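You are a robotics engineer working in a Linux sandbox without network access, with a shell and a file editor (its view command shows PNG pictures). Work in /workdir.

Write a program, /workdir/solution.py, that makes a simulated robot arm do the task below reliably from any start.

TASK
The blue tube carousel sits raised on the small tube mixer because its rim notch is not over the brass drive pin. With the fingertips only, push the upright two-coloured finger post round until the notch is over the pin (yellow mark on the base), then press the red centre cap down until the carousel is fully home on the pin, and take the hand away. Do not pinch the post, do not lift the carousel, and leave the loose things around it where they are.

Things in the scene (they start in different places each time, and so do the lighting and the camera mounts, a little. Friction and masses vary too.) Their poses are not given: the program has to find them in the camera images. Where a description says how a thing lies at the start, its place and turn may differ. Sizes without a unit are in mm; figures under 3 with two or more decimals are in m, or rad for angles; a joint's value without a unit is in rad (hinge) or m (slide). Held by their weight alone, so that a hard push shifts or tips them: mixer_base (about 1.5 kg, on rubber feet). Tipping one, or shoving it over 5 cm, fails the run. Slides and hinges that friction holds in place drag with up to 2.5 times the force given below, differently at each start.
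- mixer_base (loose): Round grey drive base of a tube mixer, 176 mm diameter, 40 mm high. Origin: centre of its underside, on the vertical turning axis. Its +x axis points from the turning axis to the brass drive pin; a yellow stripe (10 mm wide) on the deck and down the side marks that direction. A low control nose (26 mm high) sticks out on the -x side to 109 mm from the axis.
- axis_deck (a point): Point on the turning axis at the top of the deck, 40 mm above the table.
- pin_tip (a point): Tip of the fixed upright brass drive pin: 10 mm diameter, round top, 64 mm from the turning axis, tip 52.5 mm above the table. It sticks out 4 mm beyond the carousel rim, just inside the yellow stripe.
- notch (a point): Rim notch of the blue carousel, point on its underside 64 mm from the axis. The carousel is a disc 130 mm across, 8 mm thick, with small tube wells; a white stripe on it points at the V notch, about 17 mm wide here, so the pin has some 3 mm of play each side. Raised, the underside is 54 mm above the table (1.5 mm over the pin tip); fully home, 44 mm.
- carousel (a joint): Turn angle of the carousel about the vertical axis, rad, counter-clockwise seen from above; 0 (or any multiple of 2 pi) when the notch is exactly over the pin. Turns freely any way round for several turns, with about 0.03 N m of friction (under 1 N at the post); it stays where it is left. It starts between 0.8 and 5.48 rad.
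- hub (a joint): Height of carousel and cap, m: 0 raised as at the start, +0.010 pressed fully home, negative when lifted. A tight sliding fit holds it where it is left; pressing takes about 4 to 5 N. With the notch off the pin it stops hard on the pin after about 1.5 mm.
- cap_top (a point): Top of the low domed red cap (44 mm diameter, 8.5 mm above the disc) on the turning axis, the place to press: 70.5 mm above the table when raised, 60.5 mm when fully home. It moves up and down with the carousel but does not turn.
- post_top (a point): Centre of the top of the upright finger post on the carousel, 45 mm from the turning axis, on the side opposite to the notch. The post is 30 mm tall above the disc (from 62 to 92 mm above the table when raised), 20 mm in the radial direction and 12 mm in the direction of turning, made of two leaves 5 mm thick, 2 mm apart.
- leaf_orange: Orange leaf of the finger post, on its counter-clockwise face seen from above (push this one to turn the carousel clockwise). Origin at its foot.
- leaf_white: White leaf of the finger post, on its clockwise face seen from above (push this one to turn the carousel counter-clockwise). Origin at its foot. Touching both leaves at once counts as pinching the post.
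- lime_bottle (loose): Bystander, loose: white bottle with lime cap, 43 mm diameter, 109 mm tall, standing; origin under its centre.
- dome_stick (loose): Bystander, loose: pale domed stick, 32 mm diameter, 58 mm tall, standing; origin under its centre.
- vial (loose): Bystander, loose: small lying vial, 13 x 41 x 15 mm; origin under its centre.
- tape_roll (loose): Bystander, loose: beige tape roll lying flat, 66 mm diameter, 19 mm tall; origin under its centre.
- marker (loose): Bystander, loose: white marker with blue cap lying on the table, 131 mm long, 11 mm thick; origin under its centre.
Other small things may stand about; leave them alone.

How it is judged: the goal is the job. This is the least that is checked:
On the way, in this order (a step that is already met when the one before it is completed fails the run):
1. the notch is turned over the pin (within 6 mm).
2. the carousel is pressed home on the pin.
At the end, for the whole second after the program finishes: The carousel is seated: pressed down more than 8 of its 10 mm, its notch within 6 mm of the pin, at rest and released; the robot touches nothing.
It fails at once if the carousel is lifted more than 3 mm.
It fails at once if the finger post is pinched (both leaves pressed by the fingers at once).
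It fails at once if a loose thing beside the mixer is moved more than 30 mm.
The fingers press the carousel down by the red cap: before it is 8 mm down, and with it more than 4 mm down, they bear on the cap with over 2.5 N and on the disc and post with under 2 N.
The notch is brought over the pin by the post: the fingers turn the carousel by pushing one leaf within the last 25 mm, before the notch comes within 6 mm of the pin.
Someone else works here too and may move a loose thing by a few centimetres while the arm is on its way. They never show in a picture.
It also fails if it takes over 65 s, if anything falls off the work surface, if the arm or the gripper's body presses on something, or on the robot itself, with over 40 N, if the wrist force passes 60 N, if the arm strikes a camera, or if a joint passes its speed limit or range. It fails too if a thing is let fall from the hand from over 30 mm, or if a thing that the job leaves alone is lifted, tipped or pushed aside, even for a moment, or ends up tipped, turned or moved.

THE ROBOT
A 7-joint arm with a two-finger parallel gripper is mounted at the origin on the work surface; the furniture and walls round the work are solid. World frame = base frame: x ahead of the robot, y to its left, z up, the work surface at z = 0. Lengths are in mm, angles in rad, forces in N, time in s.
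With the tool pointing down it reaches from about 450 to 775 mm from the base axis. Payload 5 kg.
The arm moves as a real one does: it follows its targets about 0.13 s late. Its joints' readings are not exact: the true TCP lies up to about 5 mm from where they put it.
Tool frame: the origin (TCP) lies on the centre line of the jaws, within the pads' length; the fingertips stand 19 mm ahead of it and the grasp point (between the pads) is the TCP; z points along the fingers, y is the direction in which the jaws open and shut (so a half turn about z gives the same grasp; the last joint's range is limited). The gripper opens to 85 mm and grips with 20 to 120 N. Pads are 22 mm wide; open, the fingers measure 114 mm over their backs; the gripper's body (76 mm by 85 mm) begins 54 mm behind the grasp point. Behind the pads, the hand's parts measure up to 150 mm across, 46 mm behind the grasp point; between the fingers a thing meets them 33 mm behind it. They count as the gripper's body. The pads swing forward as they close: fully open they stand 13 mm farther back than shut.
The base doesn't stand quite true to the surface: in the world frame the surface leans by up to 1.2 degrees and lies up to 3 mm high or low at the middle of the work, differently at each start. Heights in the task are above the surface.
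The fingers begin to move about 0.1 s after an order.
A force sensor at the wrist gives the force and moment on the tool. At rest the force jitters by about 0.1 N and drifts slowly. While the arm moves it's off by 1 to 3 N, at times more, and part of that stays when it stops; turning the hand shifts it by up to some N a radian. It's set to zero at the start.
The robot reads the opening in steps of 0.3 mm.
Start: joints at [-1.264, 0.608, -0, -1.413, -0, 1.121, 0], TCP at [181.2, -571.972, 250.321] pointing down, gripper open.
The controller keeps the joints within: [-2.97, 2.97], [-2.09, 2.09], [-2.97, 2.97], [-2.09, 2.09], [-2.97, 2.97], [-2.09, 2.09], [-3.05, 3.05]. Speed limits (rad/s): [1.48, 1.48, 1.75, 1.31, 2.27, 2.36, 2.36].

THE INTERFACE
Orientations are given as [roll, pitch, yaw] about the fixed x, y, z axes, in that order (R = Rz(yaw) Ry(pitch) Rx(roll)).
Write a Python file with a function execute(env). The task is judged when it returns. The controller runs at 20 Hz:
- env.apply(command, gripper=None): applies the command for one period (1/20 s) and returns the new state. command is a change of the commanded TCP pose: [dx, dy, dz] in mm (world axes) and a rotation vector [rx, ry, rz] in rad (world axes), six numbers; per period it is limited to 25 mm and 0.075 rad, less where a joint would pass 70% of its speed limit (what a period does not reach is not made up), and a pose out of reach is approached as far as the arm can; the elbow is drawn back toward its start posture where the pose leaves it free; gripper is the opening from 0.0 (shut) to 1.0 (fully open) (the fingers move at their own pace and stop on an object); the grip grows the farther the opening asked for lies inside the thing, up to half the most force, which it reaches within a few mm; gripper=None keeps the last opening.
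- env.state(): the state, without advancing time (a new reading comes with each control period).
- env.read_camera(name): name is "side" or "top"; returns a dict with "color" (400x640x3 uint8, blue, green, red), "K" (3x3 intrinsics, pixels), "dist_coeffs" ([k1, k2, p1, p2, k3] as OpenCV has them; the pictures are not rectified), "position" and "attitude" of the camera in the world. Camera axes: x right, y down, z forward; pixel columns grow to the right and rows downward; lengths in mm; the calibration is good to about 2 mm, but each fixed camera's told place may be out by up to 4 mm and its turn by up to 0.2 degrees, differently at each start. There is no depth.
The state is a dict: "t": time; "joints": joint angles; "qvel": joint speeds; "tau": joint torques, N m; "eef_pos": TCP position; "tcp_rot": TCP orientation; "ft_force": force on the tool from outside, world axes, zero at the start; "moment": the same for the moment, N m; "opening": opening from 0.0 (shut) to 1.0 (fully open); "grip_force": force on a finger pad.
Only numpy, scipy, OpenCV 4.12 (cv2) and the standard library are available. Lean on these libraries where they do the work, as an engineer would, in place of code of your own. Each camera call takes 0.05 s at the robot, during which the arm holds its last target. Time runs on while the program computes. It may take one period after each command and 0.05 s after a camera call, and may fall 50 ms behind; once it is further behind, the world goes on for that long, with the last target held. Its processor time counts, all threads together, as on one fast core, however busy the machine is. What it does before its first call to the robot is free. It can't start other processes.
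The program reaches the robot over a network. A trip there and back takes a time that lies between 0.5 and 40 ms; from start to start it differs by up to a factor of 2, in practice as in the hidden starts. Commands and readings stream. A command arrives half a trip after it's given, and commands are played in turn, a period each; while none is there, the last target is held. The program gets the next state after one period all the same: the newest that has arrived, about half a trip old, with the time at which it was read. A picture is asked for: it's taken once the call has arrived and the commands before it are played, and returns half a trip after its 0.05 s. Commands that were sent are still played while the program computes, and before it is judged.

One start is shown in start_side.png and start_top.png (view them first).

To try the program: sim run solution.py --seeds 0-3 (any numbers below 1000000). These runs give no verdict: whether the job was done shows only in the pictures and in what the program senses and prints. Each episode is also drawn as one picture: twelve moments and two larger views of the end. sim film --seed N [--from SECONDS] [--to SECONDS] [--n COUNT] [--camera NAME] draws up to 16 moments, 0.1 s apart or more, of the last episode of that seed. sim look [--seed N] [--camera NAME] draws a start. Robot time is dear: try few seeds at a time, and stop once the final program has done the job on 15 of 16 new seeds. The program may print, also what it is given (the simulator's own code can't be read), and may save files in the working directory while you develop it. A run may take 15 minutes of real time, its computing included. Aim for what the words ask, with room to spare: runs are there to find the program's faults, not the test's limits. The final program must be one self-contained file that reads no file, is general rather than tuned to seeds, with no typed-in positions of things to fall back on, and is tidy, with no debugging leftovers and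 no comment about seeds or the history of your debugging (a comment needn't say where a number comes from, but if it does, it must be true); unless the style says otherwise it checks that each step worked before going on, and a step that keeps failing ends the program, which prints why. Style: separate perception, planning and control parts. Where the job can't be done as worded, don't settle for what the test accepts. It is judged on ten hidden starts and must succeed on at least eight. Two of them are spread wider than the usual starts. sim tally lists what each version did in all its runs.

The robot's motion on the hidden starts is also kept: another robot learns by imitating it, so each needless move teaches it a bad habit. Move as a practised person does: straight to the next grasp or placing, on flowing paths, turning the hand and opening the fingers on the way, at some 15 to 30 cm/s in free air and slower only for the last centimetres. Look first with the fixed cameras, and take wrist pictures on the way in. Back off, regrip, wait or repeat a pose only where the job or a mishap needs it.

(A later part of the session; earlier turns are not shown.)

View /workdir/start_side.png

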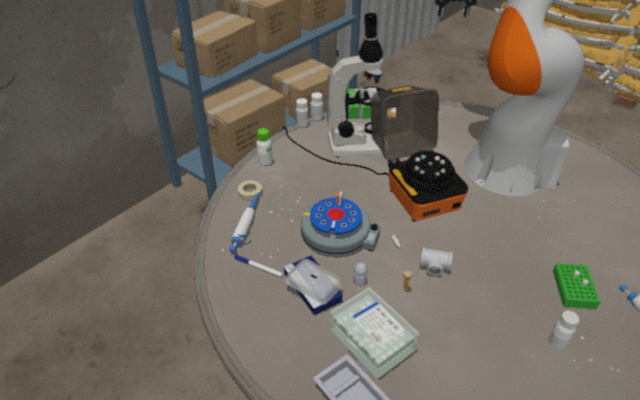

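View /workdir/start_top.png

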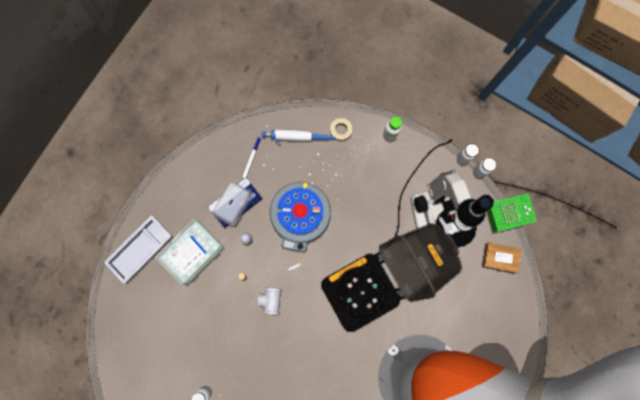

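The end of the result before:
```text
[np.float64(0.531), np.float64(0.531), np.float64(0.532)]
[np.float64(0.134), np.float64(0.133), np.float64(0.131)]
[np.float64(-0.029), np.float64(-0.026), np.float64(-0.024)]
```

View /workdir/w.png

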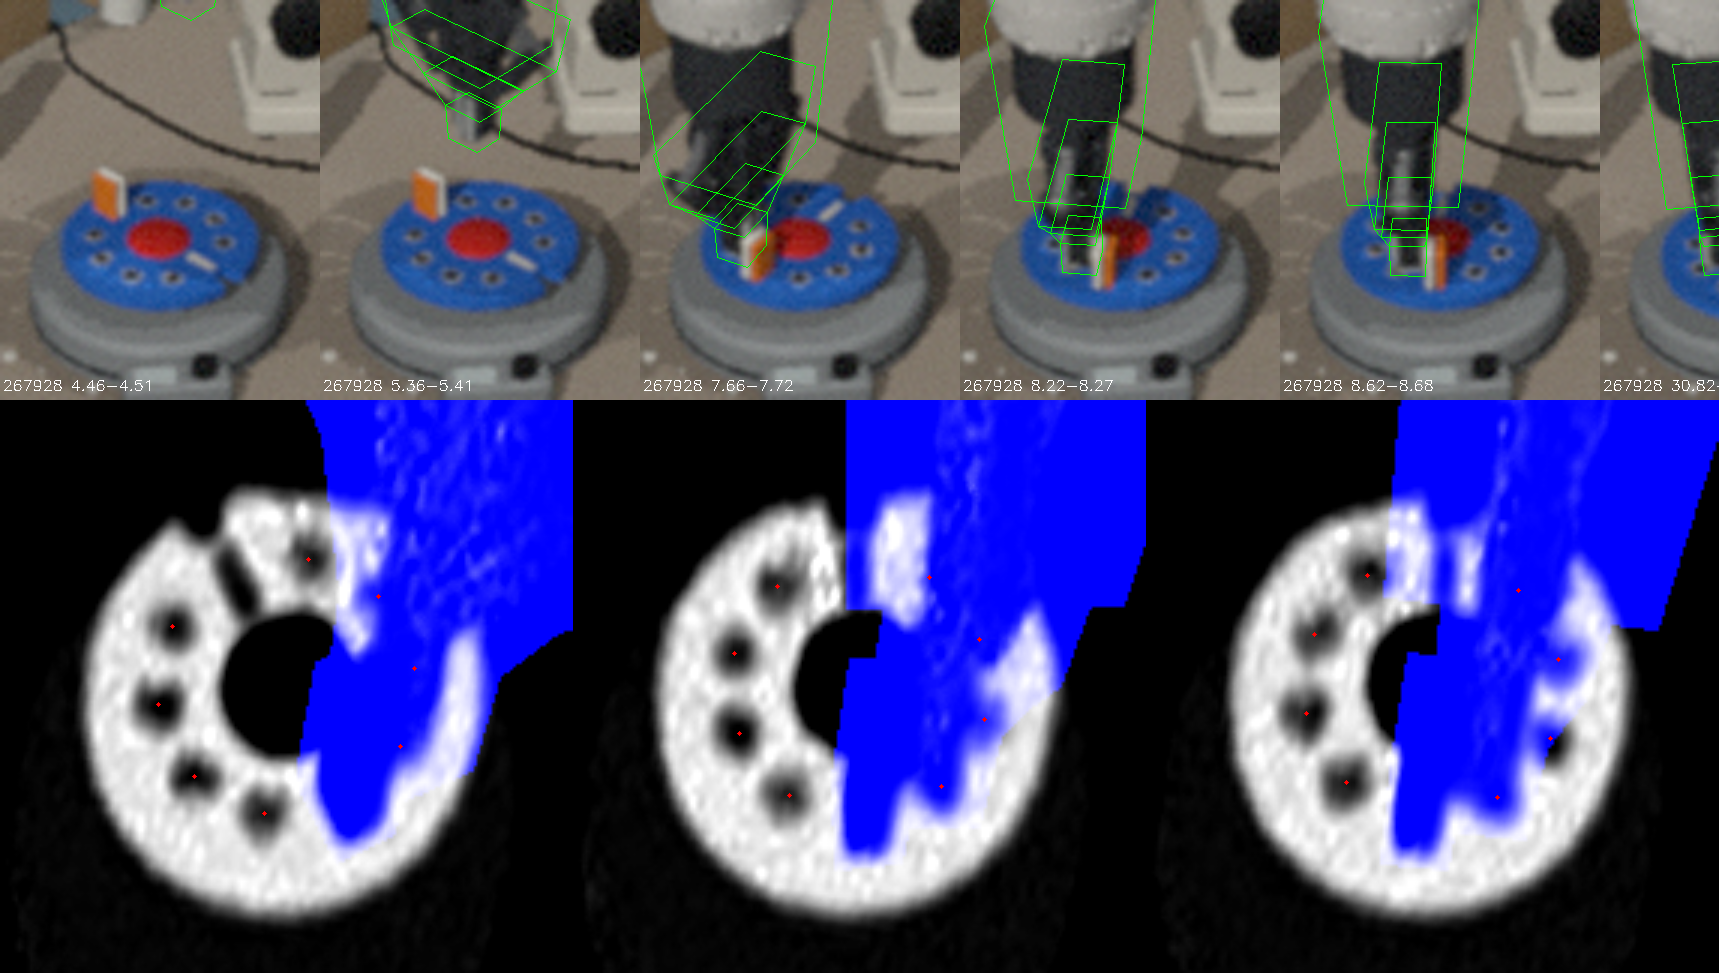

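```bash
cd /workdir; sed -i '/DBG/d' solution.py; (cat solution.py inj.py; echo ERR=0.25) > f1.py; sim run f1.py --seeds 23; cat solution.py; awk 'length>118' solution.py; python -m pyflakes solution.py
```

```text
seed 23: ran (33.77 s)
  peaks (forces smoothed over 0.04 s; joint_speed as a share of its limit): {'wrist_N': 27.54, 'joint_speed': 0.44}; upsets: ['mixer_base was moved 27 mm at 4.2 s']
  printed:
    Attempt 1 failed: the carousel is not home (stroke felt 4.1 mm, depth seen 3.7 mm, notch 1.1 mm off the pin).
    Attempt 2 failed: the hand ran into something.
    Seated: stroke felt 7.1 mm, depth seen 10.0 mm, notch 1.5 mm off the pin.
seed 23 drawn, picture: /workdir/pics/film_27_23.png
1 run
"""Turn the mixer's carousel by its finger post until the notch is over the pin, then press it home.

The top camera gives the mixer's place and the turn that is needed. The side camera, which sees
under the hand, follows the carousel from then on. The shut fingertips do the pushing and pressing.
Lengths are in mm, angles in rad, forces in N, times in s. A hand pose is (x, y, z, yaw) of the
fingertips, the tool pointing straight down.
"""
from collections import deque
from dataclasses import dataclass, replace

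import cv2
import numpy as np
from scipy.interpolate import BSpline
from scipy.ndimage import map_coordinates
from scipy.optimize import least_squares
from scipy.spatial.transform import Rotation

cv2.setNumThreads(1)

# The mixer. Heights are above the table, with the carousel raised.
DECK_Z = 40.0
DISC_Z = 62.0
CAP_Z = 70.5
POST_Z = 92.0
STROKE = 10.0
DISC_RADIUS = 65.0
CAP_RADIUS = 22.0
PIN_ORBIT = 64.0
POST_ORBIT = 45.0
POST_HALF_SIZE = (10.0, 6.0)            # radial, tangential
WELL_ORBIT = 43.0
WELL_RADIUS = 6.5
WELL_ANGLES = np.radians([36, 72, 108, 144, -36, -72, -108, -144])

# The robot.
PERIOD = 0.05
TIP_AHEAD = 19.0                        # shut fingertips ahead of the TCP
PAD_HALF_WIDTH = 11.0
# Slices of the shut hand: height over the fingertips, half size along the tool's x and y.
FINGER_OUTLINE = ((0, 11, 13), (25, 11, 15), (45, 14, 32), (70, 16, 58), (110, 20, 66))
BODY_OUTLINE = ((73, 34, 38), (200, 45, 45))


class StepFailed(Exception):
    """A step of the job did not work and cannot be put right."""


def wrap(angle):
    return (angle + np.pi) % (2 * np.pi) - np.pi


def turned(points, angle):
    """2D points turned counter-clockwise about the origin."""
    c, s = np.cos(angle), np.sin(angle)
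    return np.asarray(points, float) @ np.array([[c, s], [-s, c]])


# ---------------------------------------------------------------------------------- perception

PATCH_REACH = 95                        # half side of the rectified patch round the mixer, 1 mm a pixel
SEARCH_CELL = 2.5
WORK_AREA = ((150.0, -800.0), (900.0, 800.0))
MIN_FIND_SCORE = 0.35
MIN_FIT_SCORE = 0.6
MIN_SHARE_IN_VIEW = 0.15


def square_grid(reach, step=1.0):
    """Points (x, y) of a square grid about the origin; x runs along the rows."""
    ticks = np.arange(-reach, reach + step / 2, step)
    return np.stack(np.meshgrid(ticks, ticks), axis=-1)


def patch_cells(points):
    """Rows and columns of the patch at the points (x, y)."""
    return tuple(np.round(points + PATCH_REACH).astype(int).T[::-1])


def disc_pattern(points):
    """The carousel's top, notch towards +x: 1 where blue, -1 on the red cap, 0 elsewhere."""
    x, y = points[..., 0], points[..., 1]
    radius = np.hypot(x, y)
    blue = radius < DISC_RADIUS
    blue &= ~((np.abs(x - 37) < 12) & (np.abs(y) < 3.5))            # white stripe
    blue &= ~((x > 52) & (np.abs(y) < 3 + 0.45 * (x - 52)))         # notch
    for angle in WELL_ANGLES:
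        blue &= np.hypot(x - WELL_ORBIT * np.cos(angle), y - WELL_ORBIT * np.sin(angle)) > WELL_RADIUS
    return np.where(radius < CAP_RADIUS, -1, blue).astype(np.float32)


def box_corners(centre, yaw, half_size, z):
    """The four corners of a level rectangle, as 3D points."""
    corners = np.array([(1, 1), (1, -1), (-1, -1), (-1, 1)]) * half_size
    return np.column_stack([centre + turned(corners, yaw), np.full(4, z)])


def blueness(image):
    """Blue against red, whatever the brightness: positive for blue, 0 for grey, negative for red."""
    blue, red = image[..., 0].astype(np.float32), image[..., 2].astype(np.float32)
    return (blue - red) / (blue + red + 20)


PATCH = square_grid(PATCH_REACH)
PATTERN = cv2.GaussianBlur(disc_pattern(PATCH), (0, 0), 2.2)
_RADIUS = np.linalg.norm(PATCH, axis=-1)
RING = (_RADIUS > 26) & (_RADIUS < 62) & (PATCH % 2 == 0).all(axis=-1)
_MARKED = RING & (_RADIUS < 55)
MARK_POINTS, MARK_VALUES = PATCH[_MARKED], PATTERN[_MARKED]     # the ring with the wells and the stripe
_SEARCH_RADIUS = np.linalg.norm(square_grid(75, SEARCH_CELL), axis=-1)
BULLSEYE = np.select([_SEARCH_RADIUS < CAP_RADIUS, _SEARCH_RADIUS < DISC_RADIUS], [-0.3, 1]).astype(np.float32)


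@dataclass(frozen=True)
class Disc:
    """The carousel's top face as one camera sees it."""
    centre: np.ndarray
    angle: float                        # world direction of the notch
    z: float
    slope: tuple = (0.0, 0.0)           # rise of the face along x and y


class Picture:
    """One camera frame with its geometry."""

    def __init__(self, frame):
        self.color = frame["color"]
        self.K = np.asarray(frame["K"], float)
        self.distortion = np.asarray(frame["dist_coeffs"], float)
        self.position = np.asarray(frame["position"], float)
        to_camera = Rotation.from_euler("xyz", frame["attitude"]).inv()
        self.rvec, self.tvec = to_camera.as_rotvec(), -to_camera.apply(self.position)

    def rectified(self, corner, shape, cell, z):
        """The level plane at height z, from `corner` on, as `shape` (rows along y) cells."""
        knot_spacing = 8
        rows, cols = (np.arange(n // knot_spacing + 2) * knot_spacing for n in shape)
        x, y = np.meshgrid(corner[0] + cols * cell, corner[1] + rows * cell)
        knots = np.stack([x, y, np.full_like(x, z)], axis=-1)
        pixels = cv2.projectPoints(knots.reshape(-1, 3), self.rvec, self.tvec, self.K, self.distortion)[0]
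        pixels = pixels.reshape(*x.shape, 2).astype(np.float32)
        spread = np.diag([knot_spacing, knot_spacing, 1.0])[:2]
        pixels = cv2.warpAffine(pixels, spread, shape[::-1], flags=cv2.INTER_LINEAR)
        return cv2.remap(self.color, pixels, None, cv2.INTER_CUBIC)

    def patch(self, centre, z):
        return self.rectified(centre - PATCH_REACH, PATCH.shape[:2], 1.0, z)

    def parallax(self, centre, z):
        """How far a point near `centre` seems to shift in the plane z for each mm it stands above it."""
        return (centre - self.position[:2]) / (self.position[2] - z)

    def covered(self, solids, centre, z):
        """Mask of the patch that lies behind the convex solids, each given by its corners."""
        mask = np.zeros(PATCH.shape[:2], np.uint8)
        for corners in solids:
            rays = corners - self.position
            on_plane = self.position[:2] + rays[:, :2] * (z - self.position[2]) / rays[:, 2:]
            outline = cv2.convexHull(np.round(on_plane - centre + PATCH_REACH).astype(np.int32))
            cv2.fillConvexPoly(mask, outline, 1)
        return mask.astype(bool)


def post_solid(disc, margin=0.0):
    foot = disc.centre + turned((-POST_ORBIT, 0), disc.angle)
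    half_size = np.add(POST_HALF_SIZE, margin)
    return np.vstack([box_corners(foot, disc.angle, half_size, z)
                      for z in (disc.z, disc.z + POST_Z - DISC_Z)])


def hand_solids(pose, margin=7.0):
    solids = []
    for outline in (FINGER_OUTLINE, BODY_OUTLINE):
        slices = [box_corners(pose[:2], pose[3], (x + margin, y + margin), pose[2] + height)
                  for height, x, y in outline]
        solids += [np.vstack(pair) for pair in zip(slices, slices[1:])]
    return solids


def search_centre(picture, low, high, z):
    """Rough centre of the blue disc with the red middle, within the rectangle low..high."""
    border = BULLSEYE.shape[0] // 2 * SEARCH_CELL
    cols, rows = ((np.subtract(high, low) + 2 * border) / SEARCH_CELL).astype(int) + 1
    plane = blueness(picture.rectified(np.subtract(low, border), (rows, cols), SEARCH_CELL, z))
    _, score, _, cell = cv2.minMaxLoc(cv2.matchTemplate(np.maximum(plane, -0.2), BULLSEYE, cv2.TM_CCOEFF_NORMED))
    return low + np.multiply(cell, SEARCH_CELL) if score > MIN_FIND_SCORE else None


def search_angle(picture, disc, hand, candidates):
    """Rough direction of the notch: the candidate at which pattern and post look most like the picture."""
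    usable = RING & ~picture.covered(hand_solids(hand), disc.centre, disc.z)
    cells = np.nonzero(usable)
    points, seen = PATCH[cells], np.maximum(blueness(picture.patch(disc.centre, disc.z))[cells], 0)

    def likeness(angle):
        post = picture.covered([post_solid(replace(disc, angle=angle))], disc.centre, disc.z)
        return np.corrcoef(seen, PATTERN[patch_cells(turned(points, -angle))] * ~post[cells])[0, 1]

    return max(candidates, key=likeness)


def fit_disc(picture, guess, hand, free):
    """Refine the `free` fields of `guess` on the wells and the stripe in view; None if they don't match."""
    seen = blueness(picture.patch(guess.centre, guess.z))
    hidden = picture.covered([post_solid(guess, 5.0), *hand_solids(hand)], guess.centre, guess.z)
    in_view = ~hidden[patch_cells(turned(MARK_POINTS, guess.angle))]
    if in_view.mean() < MIN_SHARE_IN_VIEW:
        return None
    points, values = MARK_POINTS[in_view], MARK_VALUES[in_view]
    parallax = picture.parallax(guess.centre, guess.z)
    units = {"centre": np.ones(2), "angle": np.array(0.02), "z": np.array(1.0), "slope": np.full(2, 0.02)}
    splits = np.cumsum([units[name].size for name in free])

    def moved(x):
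        steps = zip(free, np.split(x, splits))
        return replace(guess, **{name: getattr(guess, name) + units[name] * step.reshape(units[name].shape)
                                 for name, step in steps})

    def sampled(disc):
        arms = turned(points, disc.angle)
        rise = disc.z - guess.z + arms @ disc.slope
        spots = disc.centre - guess.centre + arms + np.outer(rise, parallax) + PATCH_REACH
        return map_coordinates(seen, spots.T[::-1], order=1)

    blue = max(np.percentile(sampled(guess), 70), 0.1)

    def misfit(x):
        return sampled(moved(x)) / blue - values

    fit = least_squares(misfit, np.zeros(splits[-1]), loss="soft_l1", f_scale=0.2, xtol=1e-2, max_nfev=15)
    disc = moved(fit.x)
    return disc if np.corrcoef(sampled(disc), values)[0, 1] > MIN_FIT_SCORE else None


def find_disc(picture, low, high, hand, z, slope=(0.0, 0.0)):
    """The carousel, its top at height z and its centre in the rectangle low..high; None if it is not seen."""
    centre = search_centre(picture, low, high, z)
    if centre is None:
        return None
    rough = Disc(centre, 0.0, z, slope)
    rough = replace(rough, angle=search_angle(picture, rough, hand, np.radians(np.arange(0, 360, 6))))
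    return fit_disc(picture, rough, hand, ("centre", "angle"))


def find_pin_direction(picture, centre):
    """World direction from the axis to the yellow mark on the deck; None if it is not seen."""
    blue, green, red = cv2.split(picture.patch(centre, DECK_Z).astype(np.float32))
    yellow = (np.minimum(green, red) - blue) * ((_RADIUS > 68) & (_RADIUS < 85))
    _, peak, _, (col, row) = cv2.minMaxLoc(cv2.GaussianBlur(yellow, (0, 0), 2))
    if peak < 30:
        return None
    near = np.linalg.norm(PATCH - PATCH[row, col], axis=-1) < 14
    x, y = np.average(PATCH[near], axis=0, weights=np.maximum(yellow[near] - 0.3 * peak, 0))
    return np.arctan2(y, x)


def fuse_centres(sightings):
    """The point (x, y) nearest to the cameras' lines of sight, at about the disc's height."""
    height_weight = 1.5
    rows, targets = [[(0, 0, height_weight)]], [[height_weight * sightings[0][1].z]]
    for picture, disc in sightings:
        ray = np.append(disc.centre, disc.z) - picture.position
        across = np.eye(3) - np.outer(ray, ray) / (ray @ ray)
        rows.append(across)
        targets.append(across @ picture.position)
    return np.linalg.lstsq(np.vstack(rows), np.concatenate(targets), rcond=None)[0][:2]


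class MixerTracker:
    """What the cameras know of the mixer: axis, pin direction, carousel turn and depth."""

    TRIES = 3
    SIDE_REACH = 40.0                   # how far the two cameras may disagree
    SHIFT_REACH = 90.0                  # how far someone may have moved the mixer
    LEAST_SHIFT = 2.5                   # anything less is put down to shadows and the hand in view

    def __init__(self, take_picture):
        """`take_picture(name)` returns a camera frame and the hand's pose at that time."""
        self._take_picture = take_picture
        self._disc = Disc(np.full(2, np.nan), np.nan, DISC_Z)   # as the side camera sees it
        self._side_offset = None
        self.pin_direction = None
        self.hand = None                # the hand's pose in the latest picture

    @property
    def axis(self):
        return self._disc.centre + self._side_offset

    @property
    def post_direction(self):
        return self._disc.angle + np.pi

    @property
    def turn_left(self):
        """The shortest turn, counter-clockwise positive, that brings the notch over the pin."""
        return wrap(self.pin_direction - self._disc.angle)

    @property
    def depth(self):
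        return DISC_Z - self._disc.z

    def survey(self):
        """Find the mixer with both cameras; the arm must be out of the top camera's way."""
        def from_top(picture, hand):
            disc = find_disc(picture, *WORK_AREA, hand, self._disc.z)
            pin_direction = None if disc is None else find_pin_direction(picture, disc.centre)
            return None if pin_direction is None else (picture, disc, pin_direction)

        def from_side(picture, hand):
            disc = find_disc(picture, above.centre - self.SIDE_REACH, above.centre + self.SIDE_REACH, hand, above.z)
            if disc is None or abs(wrap(disc.angle - above.angle)) > 0.1:
                return None
            # The table's lean skews the side view: find the slope with which it agrees with the top view.
            disc = fit_disc(picture, replace(disc, angle=above.angle), hand, ("centre", "slope"))
            return None if disc is None else (picture, disc)

        top, above, self.pin_direction = self._look("top", from_top, "the mixer and its yellow mark")
        side, self._disc = self._look("side", from_side, "the carousel")
        self._side_offset = fuse_centres([(top, above), (side, self._disc)]) - self._disc.centre

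    def relocate(self):
        """Find the untouched mixer again; if it was moved, base and carousel have turned as one."""
        def measure(picture, hand):
            return find_disc(picture, old.centre - self.SHIFT_REACH, old.centre + self.SHIFT_REACH, hand,
                             old.z, old.slope)

        old = self._disc
        new = self._look("side", measure, "the carousel")
        turn = wrap(new.angle - old.angle)
        if np.linalg.norm(new.centre - old.centre) + abs(turn) * POST_ORBIT > self.LEAST_SHIFT:
            self._disc = new
            self.pin_direction += turn

    def measure_turn(self, post_direction):
        """Measure the carousel's turn, the post being within half a well's spacing of `post_direction`."""
        def measure(picture, hand):
            candidates = post_direction - np.pi + np.linspace(-0.3, 0.3, 9)
            guess = replace(self._disc, angle=search_angle(picture, self._disc, hand, candidates))
            return fit_disc(picture, guess, hand, ("angle",))

        self._disc = self._look("side", measure, "the carousel's turn")

    def measure_depth(self):
        """Measure how far the carousel is down, and its turn."""
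        def measure(picture, hand):
            fits = (fit_disc(picture, replace(self._disc, z=DISC_Z - depth), hand, ("z", "angle"))
                    for depth in (STROKE, STROKE / 2, 0.0))
            return next((disc for disc in fits if disc is not None), None)

        self._disc = self._look("side", measure, "the carousel's height")

    def _look(self, camera, measure, what):
        for _ in range(self.TRIES):
            frame, self.hand = self._take_picture(camera)
            found = measure(Picture(frame), self.hand)
            if found is not None:
                return found
        raise StepFailed(f"the {camera} camera cannot make out {what}")


# ------------------------------------------------------------------------------------ planning

CRUISE_Z = 430.0                        # clears the tall instruments on the table
CRUISE_REACH = 640.0                    # keeps the elbow bent at that height
HOVER_Z = 190.0                         # first check on the way down that the mixer is still there
OVER_POST_Z = POST_Z + 14.0               # last check, before the fingers go down beside the post
PUSH_Z = 77.0                           # half way up the post
OVER_CAP_Z = CAP_Z + 12.0
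PARK_Z = 160.0
LEAD_IN = 0.42                          # the fingers come down this angle short of the post
BLIND_MARGIN = 0.33                     # the last of a turn is made by sight
WRIST_RANGE = 2.9                       # most yaw of the hand away from the arm's own direction


def spline(points, samples=200):
    """Smooth path from the first pose to the last that rounds off the ones between."""
    degree = min(2, len(points) - 1)
    knots = np.r_[np.zeros(degree), np.linspace(0, 1, len(points) - degree + 1), np.ones(degree)]
    return BSpline(knots, np.array(points, float), degree)(np.linspace(0, 1, samples))


def at_height(pose, z):
    return np.array([pose[0], pose[1], z, pose[3]])


def azimuth(point):
    return np.arctan2(point[1], point[0])


def swing_path(start, goal):
    """Round the robot's base, up over the instruments and down on to the goal."""
    first, last = (np.array([azimuth(pose), np.hypot(*pose[:2]), *pose[2:]]) for pose in (start, goal))
    way = np.array([at_height(first + share * (last - first), CRUISE_Z) for share in (0.35, 0.7, 1.0)])
    way[:, 1] = np.minimum(way[:, 1], CRUISE_REACH)
    direction, radius, z, yaw = spline([first, *way, last]).T
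    return np.column_stack([radius * np.cos(direction), radius * np.sin(direction), z, yaw])


def rise_path(start, z):
    return spline([start, at_height(start, z)])


def withdrawal_path(start):
    """Up and back along the swing, until the arm is out of the top camera's way."""
    back = -0.7
    lookout = np.array([*turned(start[:2], back), CRUISE_Z, start[3] + back])
    return swing_path(lookout, start)[::-1]


class Push:
    """Hand poses that keep the side of the shut fingertips flat on one leaf of the post.

    Poses are indexed by the travel: the angle the post has been pushed through, in the push's sense.
    """

    def __init__(self, mixer, hand_yaw):
        self.axis, self._post_direction = mixer.axis, mixer.post_direction
        self.sense, self.length = np.copysign(1, mixer.turn_left), abs(mixer.turn_left)
        self.blind_end = self.length - BLIND_MARGIN
        self._stand_off = np.array([POST_ORBIT, -self.sense * (POST_HALF_SIZE[1] + PAD_HALF_WIDTH)])
        self._first_yaw = min(wrap(self._post_direction + np.pi / 2) + np.pi * np.arange(-2, 3),
                              key=lambda yaw: self._yaw_cost(yaw, hand_yaw))

    def _yaw_cost(self, yaw, hand_yaw):
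        """Of the equivalent half turns, take the nearest that leaves the wrist room for the whole push."""
        first, last = np.abs(yaw + self.sense * np.array([0, self.length + 0.2]) - azimuth(self.axis))
        return 100 * max(first - WRIST_RANGE, 0) + 200 * max(last - WRIST_RANGE, 0) + abs(yaw - hand_yaw)

    def post_at(self, travel):
        return self._post_direction + self.sense * travel

    def pose(self, travel, z=PUSH_Z):
        xy = self.axis + turned(self._stand_off, self.post_at(travel))
        yaw = self._first_yaw + self.sense * max(travel, 0)
        return np.array([*xy, z, np.clip(yaw, azimuth(xy) - WRIST_RANGE, azimuth(xy) + WRIST_RANGE)])

    def travel_of(self, pose):
        """The travel at which the hand stands where `pose` is."""
        direction = azimuth(pose[:2] - self.axis) - azimuth(self._stand_off)
        return self.length / 2 + self.sense * wrap(direction - self.post_at(self.length / 2))

    def hover(self):
        return self.pose(-LEAD_IN, HOVER_Z)

    def arc(self, first, last):
        return np.array([self.pose(travel) for travel in np.linspace(first, last, 80)])

    def descent(self, start):
        """From the hover down to just above the height of the post."""
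        return spline([start, *(self.pose(-LEAD_IN, z) for z in ((start[2] + OVER_POST_Z) / 2, OVER_POST_Z))])

    def approach(self, start):
        """Over to behind the post, down, and on round as far as is safe without looking."""
        entry, touch = self.pose(-LEAD_IN), min(0.0, self.blind_end)
        hop = min(0.5 * np.linalg.norm((entry - start)[:2]), 20.0)
        way_in = spline([start, at_height(entry, start[2] + hop), at_height(entry, OVER_POST_Z - 6), entry,
                         self.pose(touch)])
        return np.vstack([way_in, self.arc(touch, self.blind_end)])

    def _beside_leaf(self, start, radial, gap, z):
        """The pose `radial` out along the leaf that the hand at `start` touches, and `gap` off it."""
        offset = (radial, self._stand_off[1] - self.sense * gap)
        return np.array([*(self.axis + turned(offset, self.post_at(self.travel_of(start)))), z, start[3]])

    def lift_off(self, start):
        """Off the leaf and up, clear of the post."""
        return spline([start, *(self._beside_leaf(start, POST_ORBIT, 6, z) for z in (PUSH_Z, OVER_POST_Z + 6))])

    def to_cap(self, start):
        """Off the leaf, inwards past the post and down to the point over the cap."""
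        end = np.array([*self.axis, OVER_CAP_Z, start[3]])
        return spline([start, self._beside_leaf(start, POST_ORBIT - 3, 6, PUSH_Z + 6),
                       self._beside_leaf(start, 5, 6, OVER_CAP_Z + 8), at_height(end, OVER_CAP_Z + 7), end])


# ------------------------------------------------------------------------------------- control

FREE_SPEED = 280.0
NEAR_SPEED = 160.0
HOP_SPEED = 90.0
PUSH_SPEED = 60.0
SIGHTED_SPEED = 32.0
FINISH_SPEED = 14.0
PRESS_SPEED = 10.0
SEAT_SPEED = 4.0
ACCELERATION = 500.0
YAW_RATE = 1.3
LONGEST_STEP = 20.0
PICTURE_TIME = 0.05
BUMP_FORCE = 12.0                       # a rise of this much at the wrist, outside the press, is a collision
PAD_BUMP_FORCE = 2.5                    # the same on a pad: the post gives way to less, the mixer only to more
TOUCH_FORCE = 2.5
HOME_FORCE = 16.0                       # beyond the tightest sliding fit
TURN_AIM = 1.2 / PIN_ORBIT
NOTCH_PLAY = 2.5 / PIN_ORBIT
SEATED_DEPTH = 8.2
MAX_LOOKS = 16
MAX_PUSHES = 3
MAX_ATTEMPTS = 3
LAST_ATTEMPT_TIME = 42.0


class Arm:
    """Streams hand poses to the robot, the fingers shut throughout."""

    def __init__(self, env):
        self._env = env
        self._state = env.state()
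        self._recent_lift = deque([0.0], maxlen=8)
        self._speed = 0.0
        self.target = self.pose

    @property
    def time(self):
        return self._state["t"]

    @property
    def pose(self):
        x, y, z = self._state["eef_pos"]
        return np.array([x, y, z - TIP_AHEAD, self._state["tcp_rot"][2]])

    @property
    def force(self):
        return np.array(self._state["ft_force"])

    @property
    def fingers_shut(self):
        return self._state["opening"] < 0.05

    def take_picture(self, camera):
        """A camera frame, and the hand's pose at the moment it was taken."""
        time, pose = self.time, self.pose
        frame = self._env.read_camera(camera)
        self._state = self._env.state()
        share = 1 - PICTURE_TIME / max(self.time - time, PICTURE_TIME)
        pose[:3] += share * (self.pose - pose)[:3]
        return frame, pose

    def step(self, target):
        move = target - self.target
        move /= max(np.linalg.norm(move[:3]) / LONGEST_STEP, 1.0)
        self._state = self._env.apply([*move[:3], 0.0, 0.0, move[3]], gripper=0.0)
        self._recent_lift.append(self.force[2])
        self.target = self.target + move

    def follow(self, path, speed, end_speed=0.0, guarded=True):
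        """Run along the path at `speed` (one value, or one for each pose), with even starts and stops.

        With an end speed the hand runs on into the next path, from within half a step of the end.
        A guarded move stops at a collision; a move that backs out of a contact must not be guarded.
        """
        speeds = np.broadcast_to(speed, len(path))
        steps = np.abs(np.diff(path, axis=0))
        lengths = np.maximum(np.linalg.norm(steps[:, :3], axis=1), steps[:, 3] * speeds[1:] / YAW_RATE)
        stations = np.r_[0, np.cumsum(lengths)]
        force_limit = np.linalg.norm(self.force) + BUMP_FORCE
        pad_limit = self._state["grip_force"] + PAD_BUMP_FORCE
        change, done = ACCELERATION * PERIOD, 0.0
        while (left := stations[-1] - done) > end_speed * PERIOD / 2:
            braking = np.sqrt(end_speed ** 2 + 2 * ACCELERATION * left + change ** 2 / 4) - change / 2
            self._speed = min(self._speed + change, np.interp(done, stations, speeds),
                              max(braking, end_speed, SEAT_SPEED))
            done += self._speed * PERIOD
            self.step(np.array([np.interp(done, stations, column) for column in path.T]))
            if guarded and (np.linalg.norm(self.force) > force_limit or self._state["grip_force"] > pad_limit):
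                self._speed = 0.0
                self.step(np.append(self.pose[:3], self.target[3]))
                raise StepFailed("the hand ran into something")
        self._speed = min(self._speed, end_speed)

    def rise(self):
        """Take the hand straight up, out of any contact and clear of the mixer."""
        if self.target[2] < PARK_Z:
            self.follow(rise_path(self.target, PARK_Z), NEAR_SPEED, guarded=False)

    def settle(self):
        """Let the arm catch up with its target."""
        for _ in range(3):
            self.step(self.target)

    def press_down(self, lowest):
        """Sink to a hard stop, slowly for the last of the stroke; returns how far the load gave way."""
        unloaded = np.median(self._recent_lift)
        touch_z = self.pose[2]
        while self.target[2] > lowest:
            load = self.force[2] - unloaded
            if load > HOME_FORCE:
                return touch_z - self.pose[2]
            if load < TOUCH_FORCE:
                touch_z = self.pose[2]
            speed = PRESS_SPEED if touch_z - self.target[2] < STROKE - 1 else SEAT_SPEED
            self.step(self.target - (0, 0, speed * PERIOD, 0))
        raise StepFailed("the fingers met no stop under the cap")


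def push_post(arm, mixer, push):
    """Push the post on, correcting by the side camera, until the notch has reached the pin."""
    arm.follow(push.approach(arm.target), PUSH_SPEED, SIGHTED_SPEED)
    lead, at_rest = 0.0, False          # lead: how far the post runs ahead of the hand's travel
    for _ in range(MAX_LOOKS):
        mixer.measure_turn(push.post_at(max(push.travel_of(arm.pose) + lead, 0)))
        left = push.sense * mixer.turn_left
        now, goal = push.travel_of(arm.target), push.travel_of(mixer.hand) + left
        if at_rest and left < TURN_AIM:
            return
        lead = push.length - goal
        at_rest = goal - now < 0.15
        if at_rest:
            arm.follow(push.arc(now, max(goal, now)), FINISH_SPEED)
            arm.settle()
        else:
            arm.follow(push.arc(now, goal - 0.07), SIGHTED_SPEED, FINISH_SPEED)
    raise StepFailed("the carousel does not follow the fingers")


def align_notch(arm, mixer):
    """Turn the notch over the pin the shorter way round, coming back if it overshoots; returns the last push."""
    arm.follow(swing_path(arm.target, Push(mixer, arm.target[3]).hover()), FREE_SPEED, NEAR_SPEED)
    if not arm.fingers_shut:
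        raise StepFailed("the fingers did not shut")
    mixer.relocate()
    descent = Push(mixer, arm.target[3]).descent(arm.target)
    arm.follow(descent, np.linspace(NEAR_SPEED, PUSH_SPEED, len(descent)), PUSH_SPEED)
    mixer.relocate()
    for _ in range(MAX_PUSHES):
        push = Push(mixer, arm.target[3])
        push_post(arm, mixer, push)
        if abs(mixer.turn_left) < NOTCH_PLAY:
            return push
        arm.follow(push.lift_off(arm.target), HOP_SPEED)
    raise StepFailed("the notch keeps overshooting the pin")


def press_home(arm, mixer, push):
    """Press the cap down, take the hand away and check that the carousel is seated."""
    arm.follow(push.to_cap(arm.target), HOP_SPEED, PRESS_SPEED)
    stroke = arm.press_down(lowest=CAP_Z - STROKE - 15)
    arm.rise()
    mixer.measure_depth()
    result = (f"stroke felt {stroke:.1f} mm, depth seen {mixer.depth:.1f} mm, "
              f"notch {abs(mixer.turn_left) * PIN_ORBIT:.1f} mm off the pin")
    if mixer.depth < SEATED_DEPTH:
        raise StepFailed(f"the carousel is not home ({result})")
    print(f"Seated: {result}.")


def execute(env):
    arm = Arm(env)
    mixer = MixerTracker(arm.take_picture)
    arm_in_view = False
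    for attempt in range(1, MAX_ATTEMPTS + 1):
        try:
            if arm_in_view:
                arm.follow(withdrawal_path(arm.target), FREE_SPEED)
                arm_in_view = False
            mixer.survey()
            arm_in_view = True
            push = align_notch(arm, mixer)
            press_home(arm, mixer, push)
            return
        except StepFailed as reason:
            print(f"Attempt {attempt} failed: {reason}.")
            arm.rise()
        if arm.time > LAST_ATTEMPT_TIME:
            break
    print("Giving up.")
```

```bash
cd /workdir; sed -i 's/POST_Z + 14.0               #/POST_Z + 14.0             #/; s/A step of the job did not work and cannot be put right./A step of the job did not work; the message says why./' solution.py; sim run solution.py --seeds 100-107 | grep -v -e drawn -e printed
```

```text
seed 100: ran (14.17 s)
  peaks (forces smoothed over 0.04 s; joint_speed as a share of its limit): {'wrist_N': 19.07, 'joint_speed': 0.49}
    Seated: stroke felt 10.5 mm, depth seen 10.0 mm, notch 0.7 mm off the pin.
seed 101: ran (14.18 s)
  peaks (forces smoothed over 0.04 s; joint_speed as a share of its limit): {'wrist_N': 19.54, 'joint_speed': 0.5}
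    Seated: stroke felt 10.9 mm, depth seen 10.1 mm, notch 1.2 mm off the pin.
seed 102: ran (16.12 s)
  peaks (forces smoothed over 0.04 s; joint_speed as a share of its limit): {'wrist_N': 20.86, 'joint_speed': 0.49}; upsets: ['mixer_base was moved 26 mm at 5.2 s']
    Seated: stroke felt 10.6 mm, depth seen 10.0 mm, notch 0.4 mm off the pin.
seed 103: ran (14.57 s)
  peaks (forces smoothed over 0.04 s; joint_speed as a share of its limit): {'wrist_N': 19.05, 'joint_speed': 0.49}; upsets: ['mixer_base was moved 18 mm at 4.9 s']
    Seated: stroke felt 10.9 mm, depth seen 10.1 mm, notch 0.1 mm off the pin.
seed 104: ran (14.98 s)
  peaks (forces smoothed over 0.04 s; joint_speed as a share of its limit): {'wrist_N': 17.5, 'joint_speed': 0.5}
    Seated: stroke felt 10.4 mm, depth seen 10.5 mm, notch 0.3 mm off the pin.
seed 105: ran (15.57 s)
  peaks (forces smoothed over 0.04 s; joint_speed as a share of its limit): {'wrist_N': 21.2, 'joint_speed': 0.52}; upsets: ['mixer_base was moved 29 mm at 5.3 s']
    Seated: stroke felt 10.7 mm, depth seen 10.0 mm, notch 0.0 mm off the pin.
seed 106: ran (13.67 s)
  peaks (forces smoothed over 0.04 s; joint_speed as a share of its limit): {'wrist_N': 19.4, 'joint_speed': 0.45}
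    Seated: stroke felt 10.9 mm, depth seen 10.1 mm, notch 0.3 mm off the pin.
seed 107: ran (15.67 s)
  peaks (forces smoothed over 0.04 s; joint_speed as a share of its limit): {'wrist_N': 21.29, 'joint_speed': 0.5}
    Seated: stroke felt 10.8 mm, depth seen 10.0 mm, notch 0.5 mm off the pin.
8 run
```

```bash
cd /workdir; sim run solution.py --seeds 108-115 | grep -v -e printed; sim tally
```

```text
seed 108: ran (15.08 s)
  peaks (forces smoothed over 0.04 s; joint_speed as a share of its limit): {'wrist_N': 20.59, 'joint_speed': 0.49}; upsets: ['mixer_base was moved 27 mm at 5.1 s']
    Seated: stroke felt 10.7 mm, depth seen 9.9 mm, notch 0.1 mm off the pin.
seed 109: ran (14.37 s)
  peaks (forces smoothed over 0.04 s; joint_speed as a share of its limit): {'wrist_N': 18.41, 'joint_speed': 0.45}
    Seated: stroke felt 10.5 mm, depth seen 9.8 mm, notch 0.5 mm off the pin.
seed 110: ran (13.83 s)
  peaks (forces smoothed over 0.04 s; joint_speed as a share of its limit): {'wrist_N': 19.28, 'joint_speed': 0.47}
    Seated: stroke felt 10.5 mm, depth seen 10.1 mm, notch 0.2 mm off the pin.
seed 111: ran (13.97 s)
  peaks (forces smoothed over 0.04 s; joint_speed as a share of its limit): {'wrist_N': 17.17, 'joint_speed': 0.46}
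    Seated: stroke felt 10.5 mm, depth seen 10.1 mm, notch 0.1 mm off the pin.
seed 112: ran (14.03 s)
  peaks (forces smoothed over 0.04 s; joint_speed as a share of its limit): {'wrist_N': 18.43, 'joint_speed': 0.46}
    Seated: stroke felt 10.6 mm, depth seen 10.1 mm, notch 0.5 mm off the pin.
seed 113: ran (15.17 s)
  peaks (forces smoothed over 0.04 s; joint_speed as a share of its limit): {'wrist_N': 20.64, 'joint_speed': 0.5}
    Seated: stroke felt 10.7 mm, depth seen 9.8 mm, notch 0.8 mm off the pin.
seed 114: ran (14.53 s)
  peaks (forces smoothed over 0.04 s; joint_speed as a share of its limit): {'wrist_N': 18.27, 'joint_speed': 0.42}
    Seated: stroke felt 10.7 mm, depth seen 10.5 mm, notch 1.4 mm off the pin.
seed 115: ran (13.67 s)
  peaks (forces smoothed over 0.04 s; joint_speed as a share of its limit): {'wrist_N': 18.77, 'joint_speed': 0.44}
    Seated: stroke felt 10.5 mm, depth seen 9.9 mm, notch 1.1 mm off the pin.
seed 108 drawn, picture: /workdir/pics/film_43_108.png
seed 109 drawn, picture: /workdir/pics/film_43_109.png
seed 110 drawn, picture: /workdir/pics/film_43_110.png
seed 111 drawn, picture: /workdir/pics/film_43_111.png
seed 112 drawn, picture: /workdir/pics/film_43_112.png
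seed 113 drawn, picture: /workdir/pics/film_43_113.png
seed 114 drawn, picture: /workdir/pics/film_43_114.png
seed 115 drawn, picture: /workdir/pics/film_43_115.png
8 run
version 1, probe.py: 12 runs, on seeds 0-11; peak wrist force 0 N, highest fall 0 mm, largest shift of a thing to be left alone 0 mm
version 2, dev.py: 2 runs, on seeds 0-1; peak wrist force 27 N, highest fall 0 mm, largest shift of a thing to be left alone 0 mm
version 3, dev.py: 3 runs, on seeds 1-3; peak wrist force 19 N, highest fall 0 mm, largest shift of a thing to be left alone 0 mm
version 4, dev.py: 6 runs, on seeds 2,5,9,20-22; peak wrist force 21 N, highest fall 0 mm, largest shift of a thing to be left alone 0 mm
version 5, f1.py: 1 runs, on seeds 23; peak wrist force 30 N, highest fall 0 mm, largest shift of a thing to be left alone 0 mm
version 6, f2.py: 1 runs, on seeds 24; peak wrist force 19 N, highest fall 0 mm, largest shift of a thing to be left alone 0 mm
version 7, f3.py: 1 runs, on seeds 25; peak wrist force 22 N, highest fall 0 mm, largest shift of a thing to be left alone 0 mm
version 8, f1.py: 1 runs, on seeds 23; peak wrist force 28 N, highest fall 0 mm, largest shift of a thing to be left alone 0 mm
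version 9, solution.py as it stands: 16 runs, on seeds 100-115; peak wrist force 21 N, highest fall 0 mm, largest shift of a thing to be left alone 0 mm
```

View /workdir/pics/film_43_108.png

```bash
cd /workdir; mkdir -p dev; mv c.py clr.py dev.py f?.py g.py inj*.py kin.py ls.py lv.py probe.py tail.py tp.py tr.py v.py vis.py w.py all_*.png z_*.png t.png o.png lv.png w.png data logs dev/; rm -rf __pycache__; ls
```

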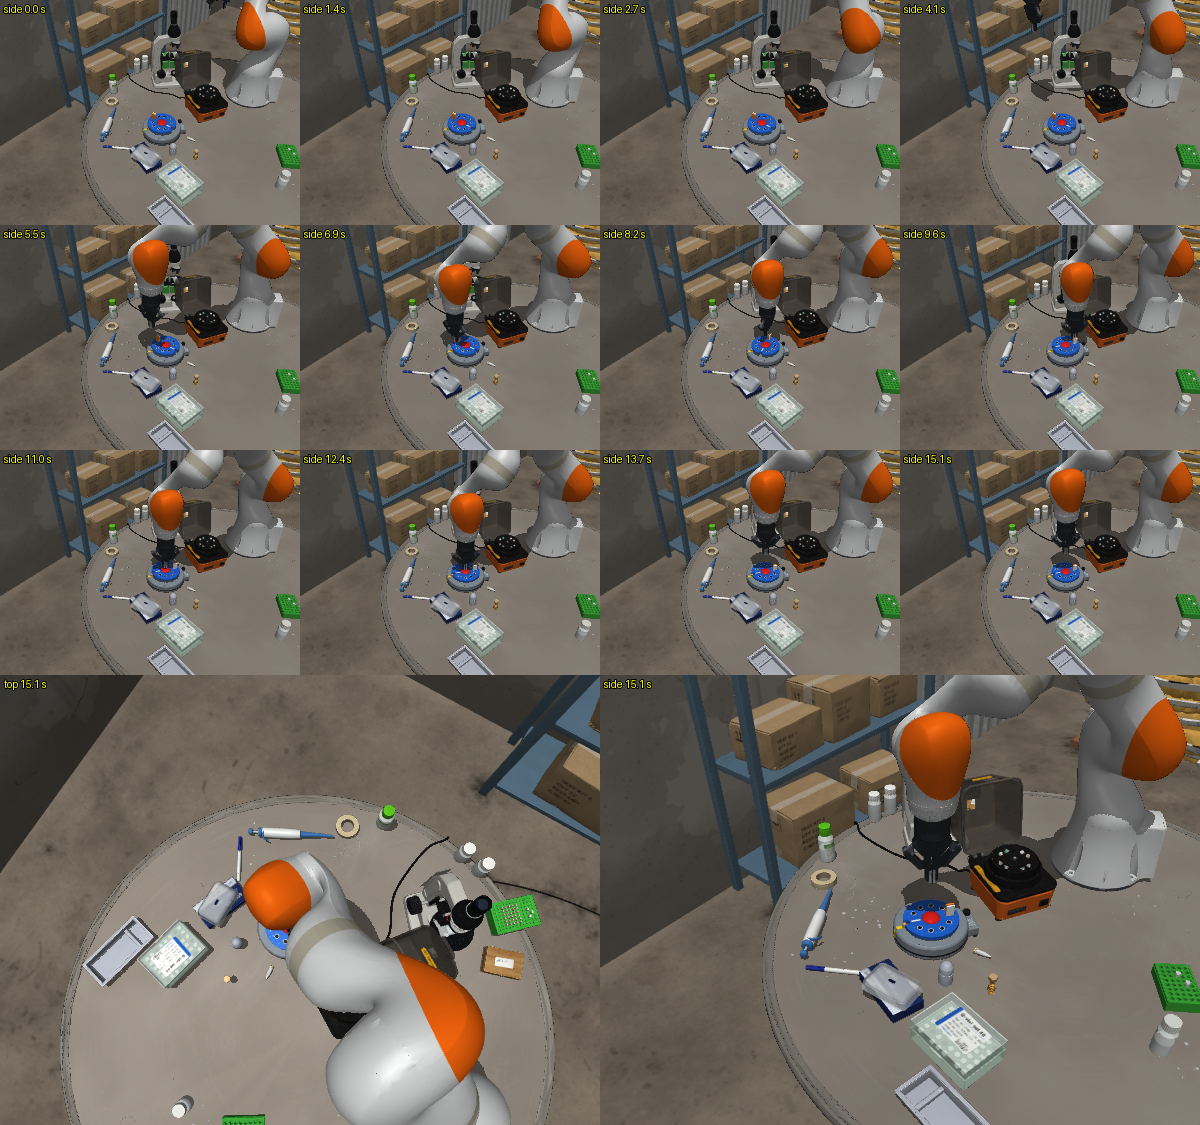

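```text
dev
pics
solution.py
start_side.png
start_top.png
```

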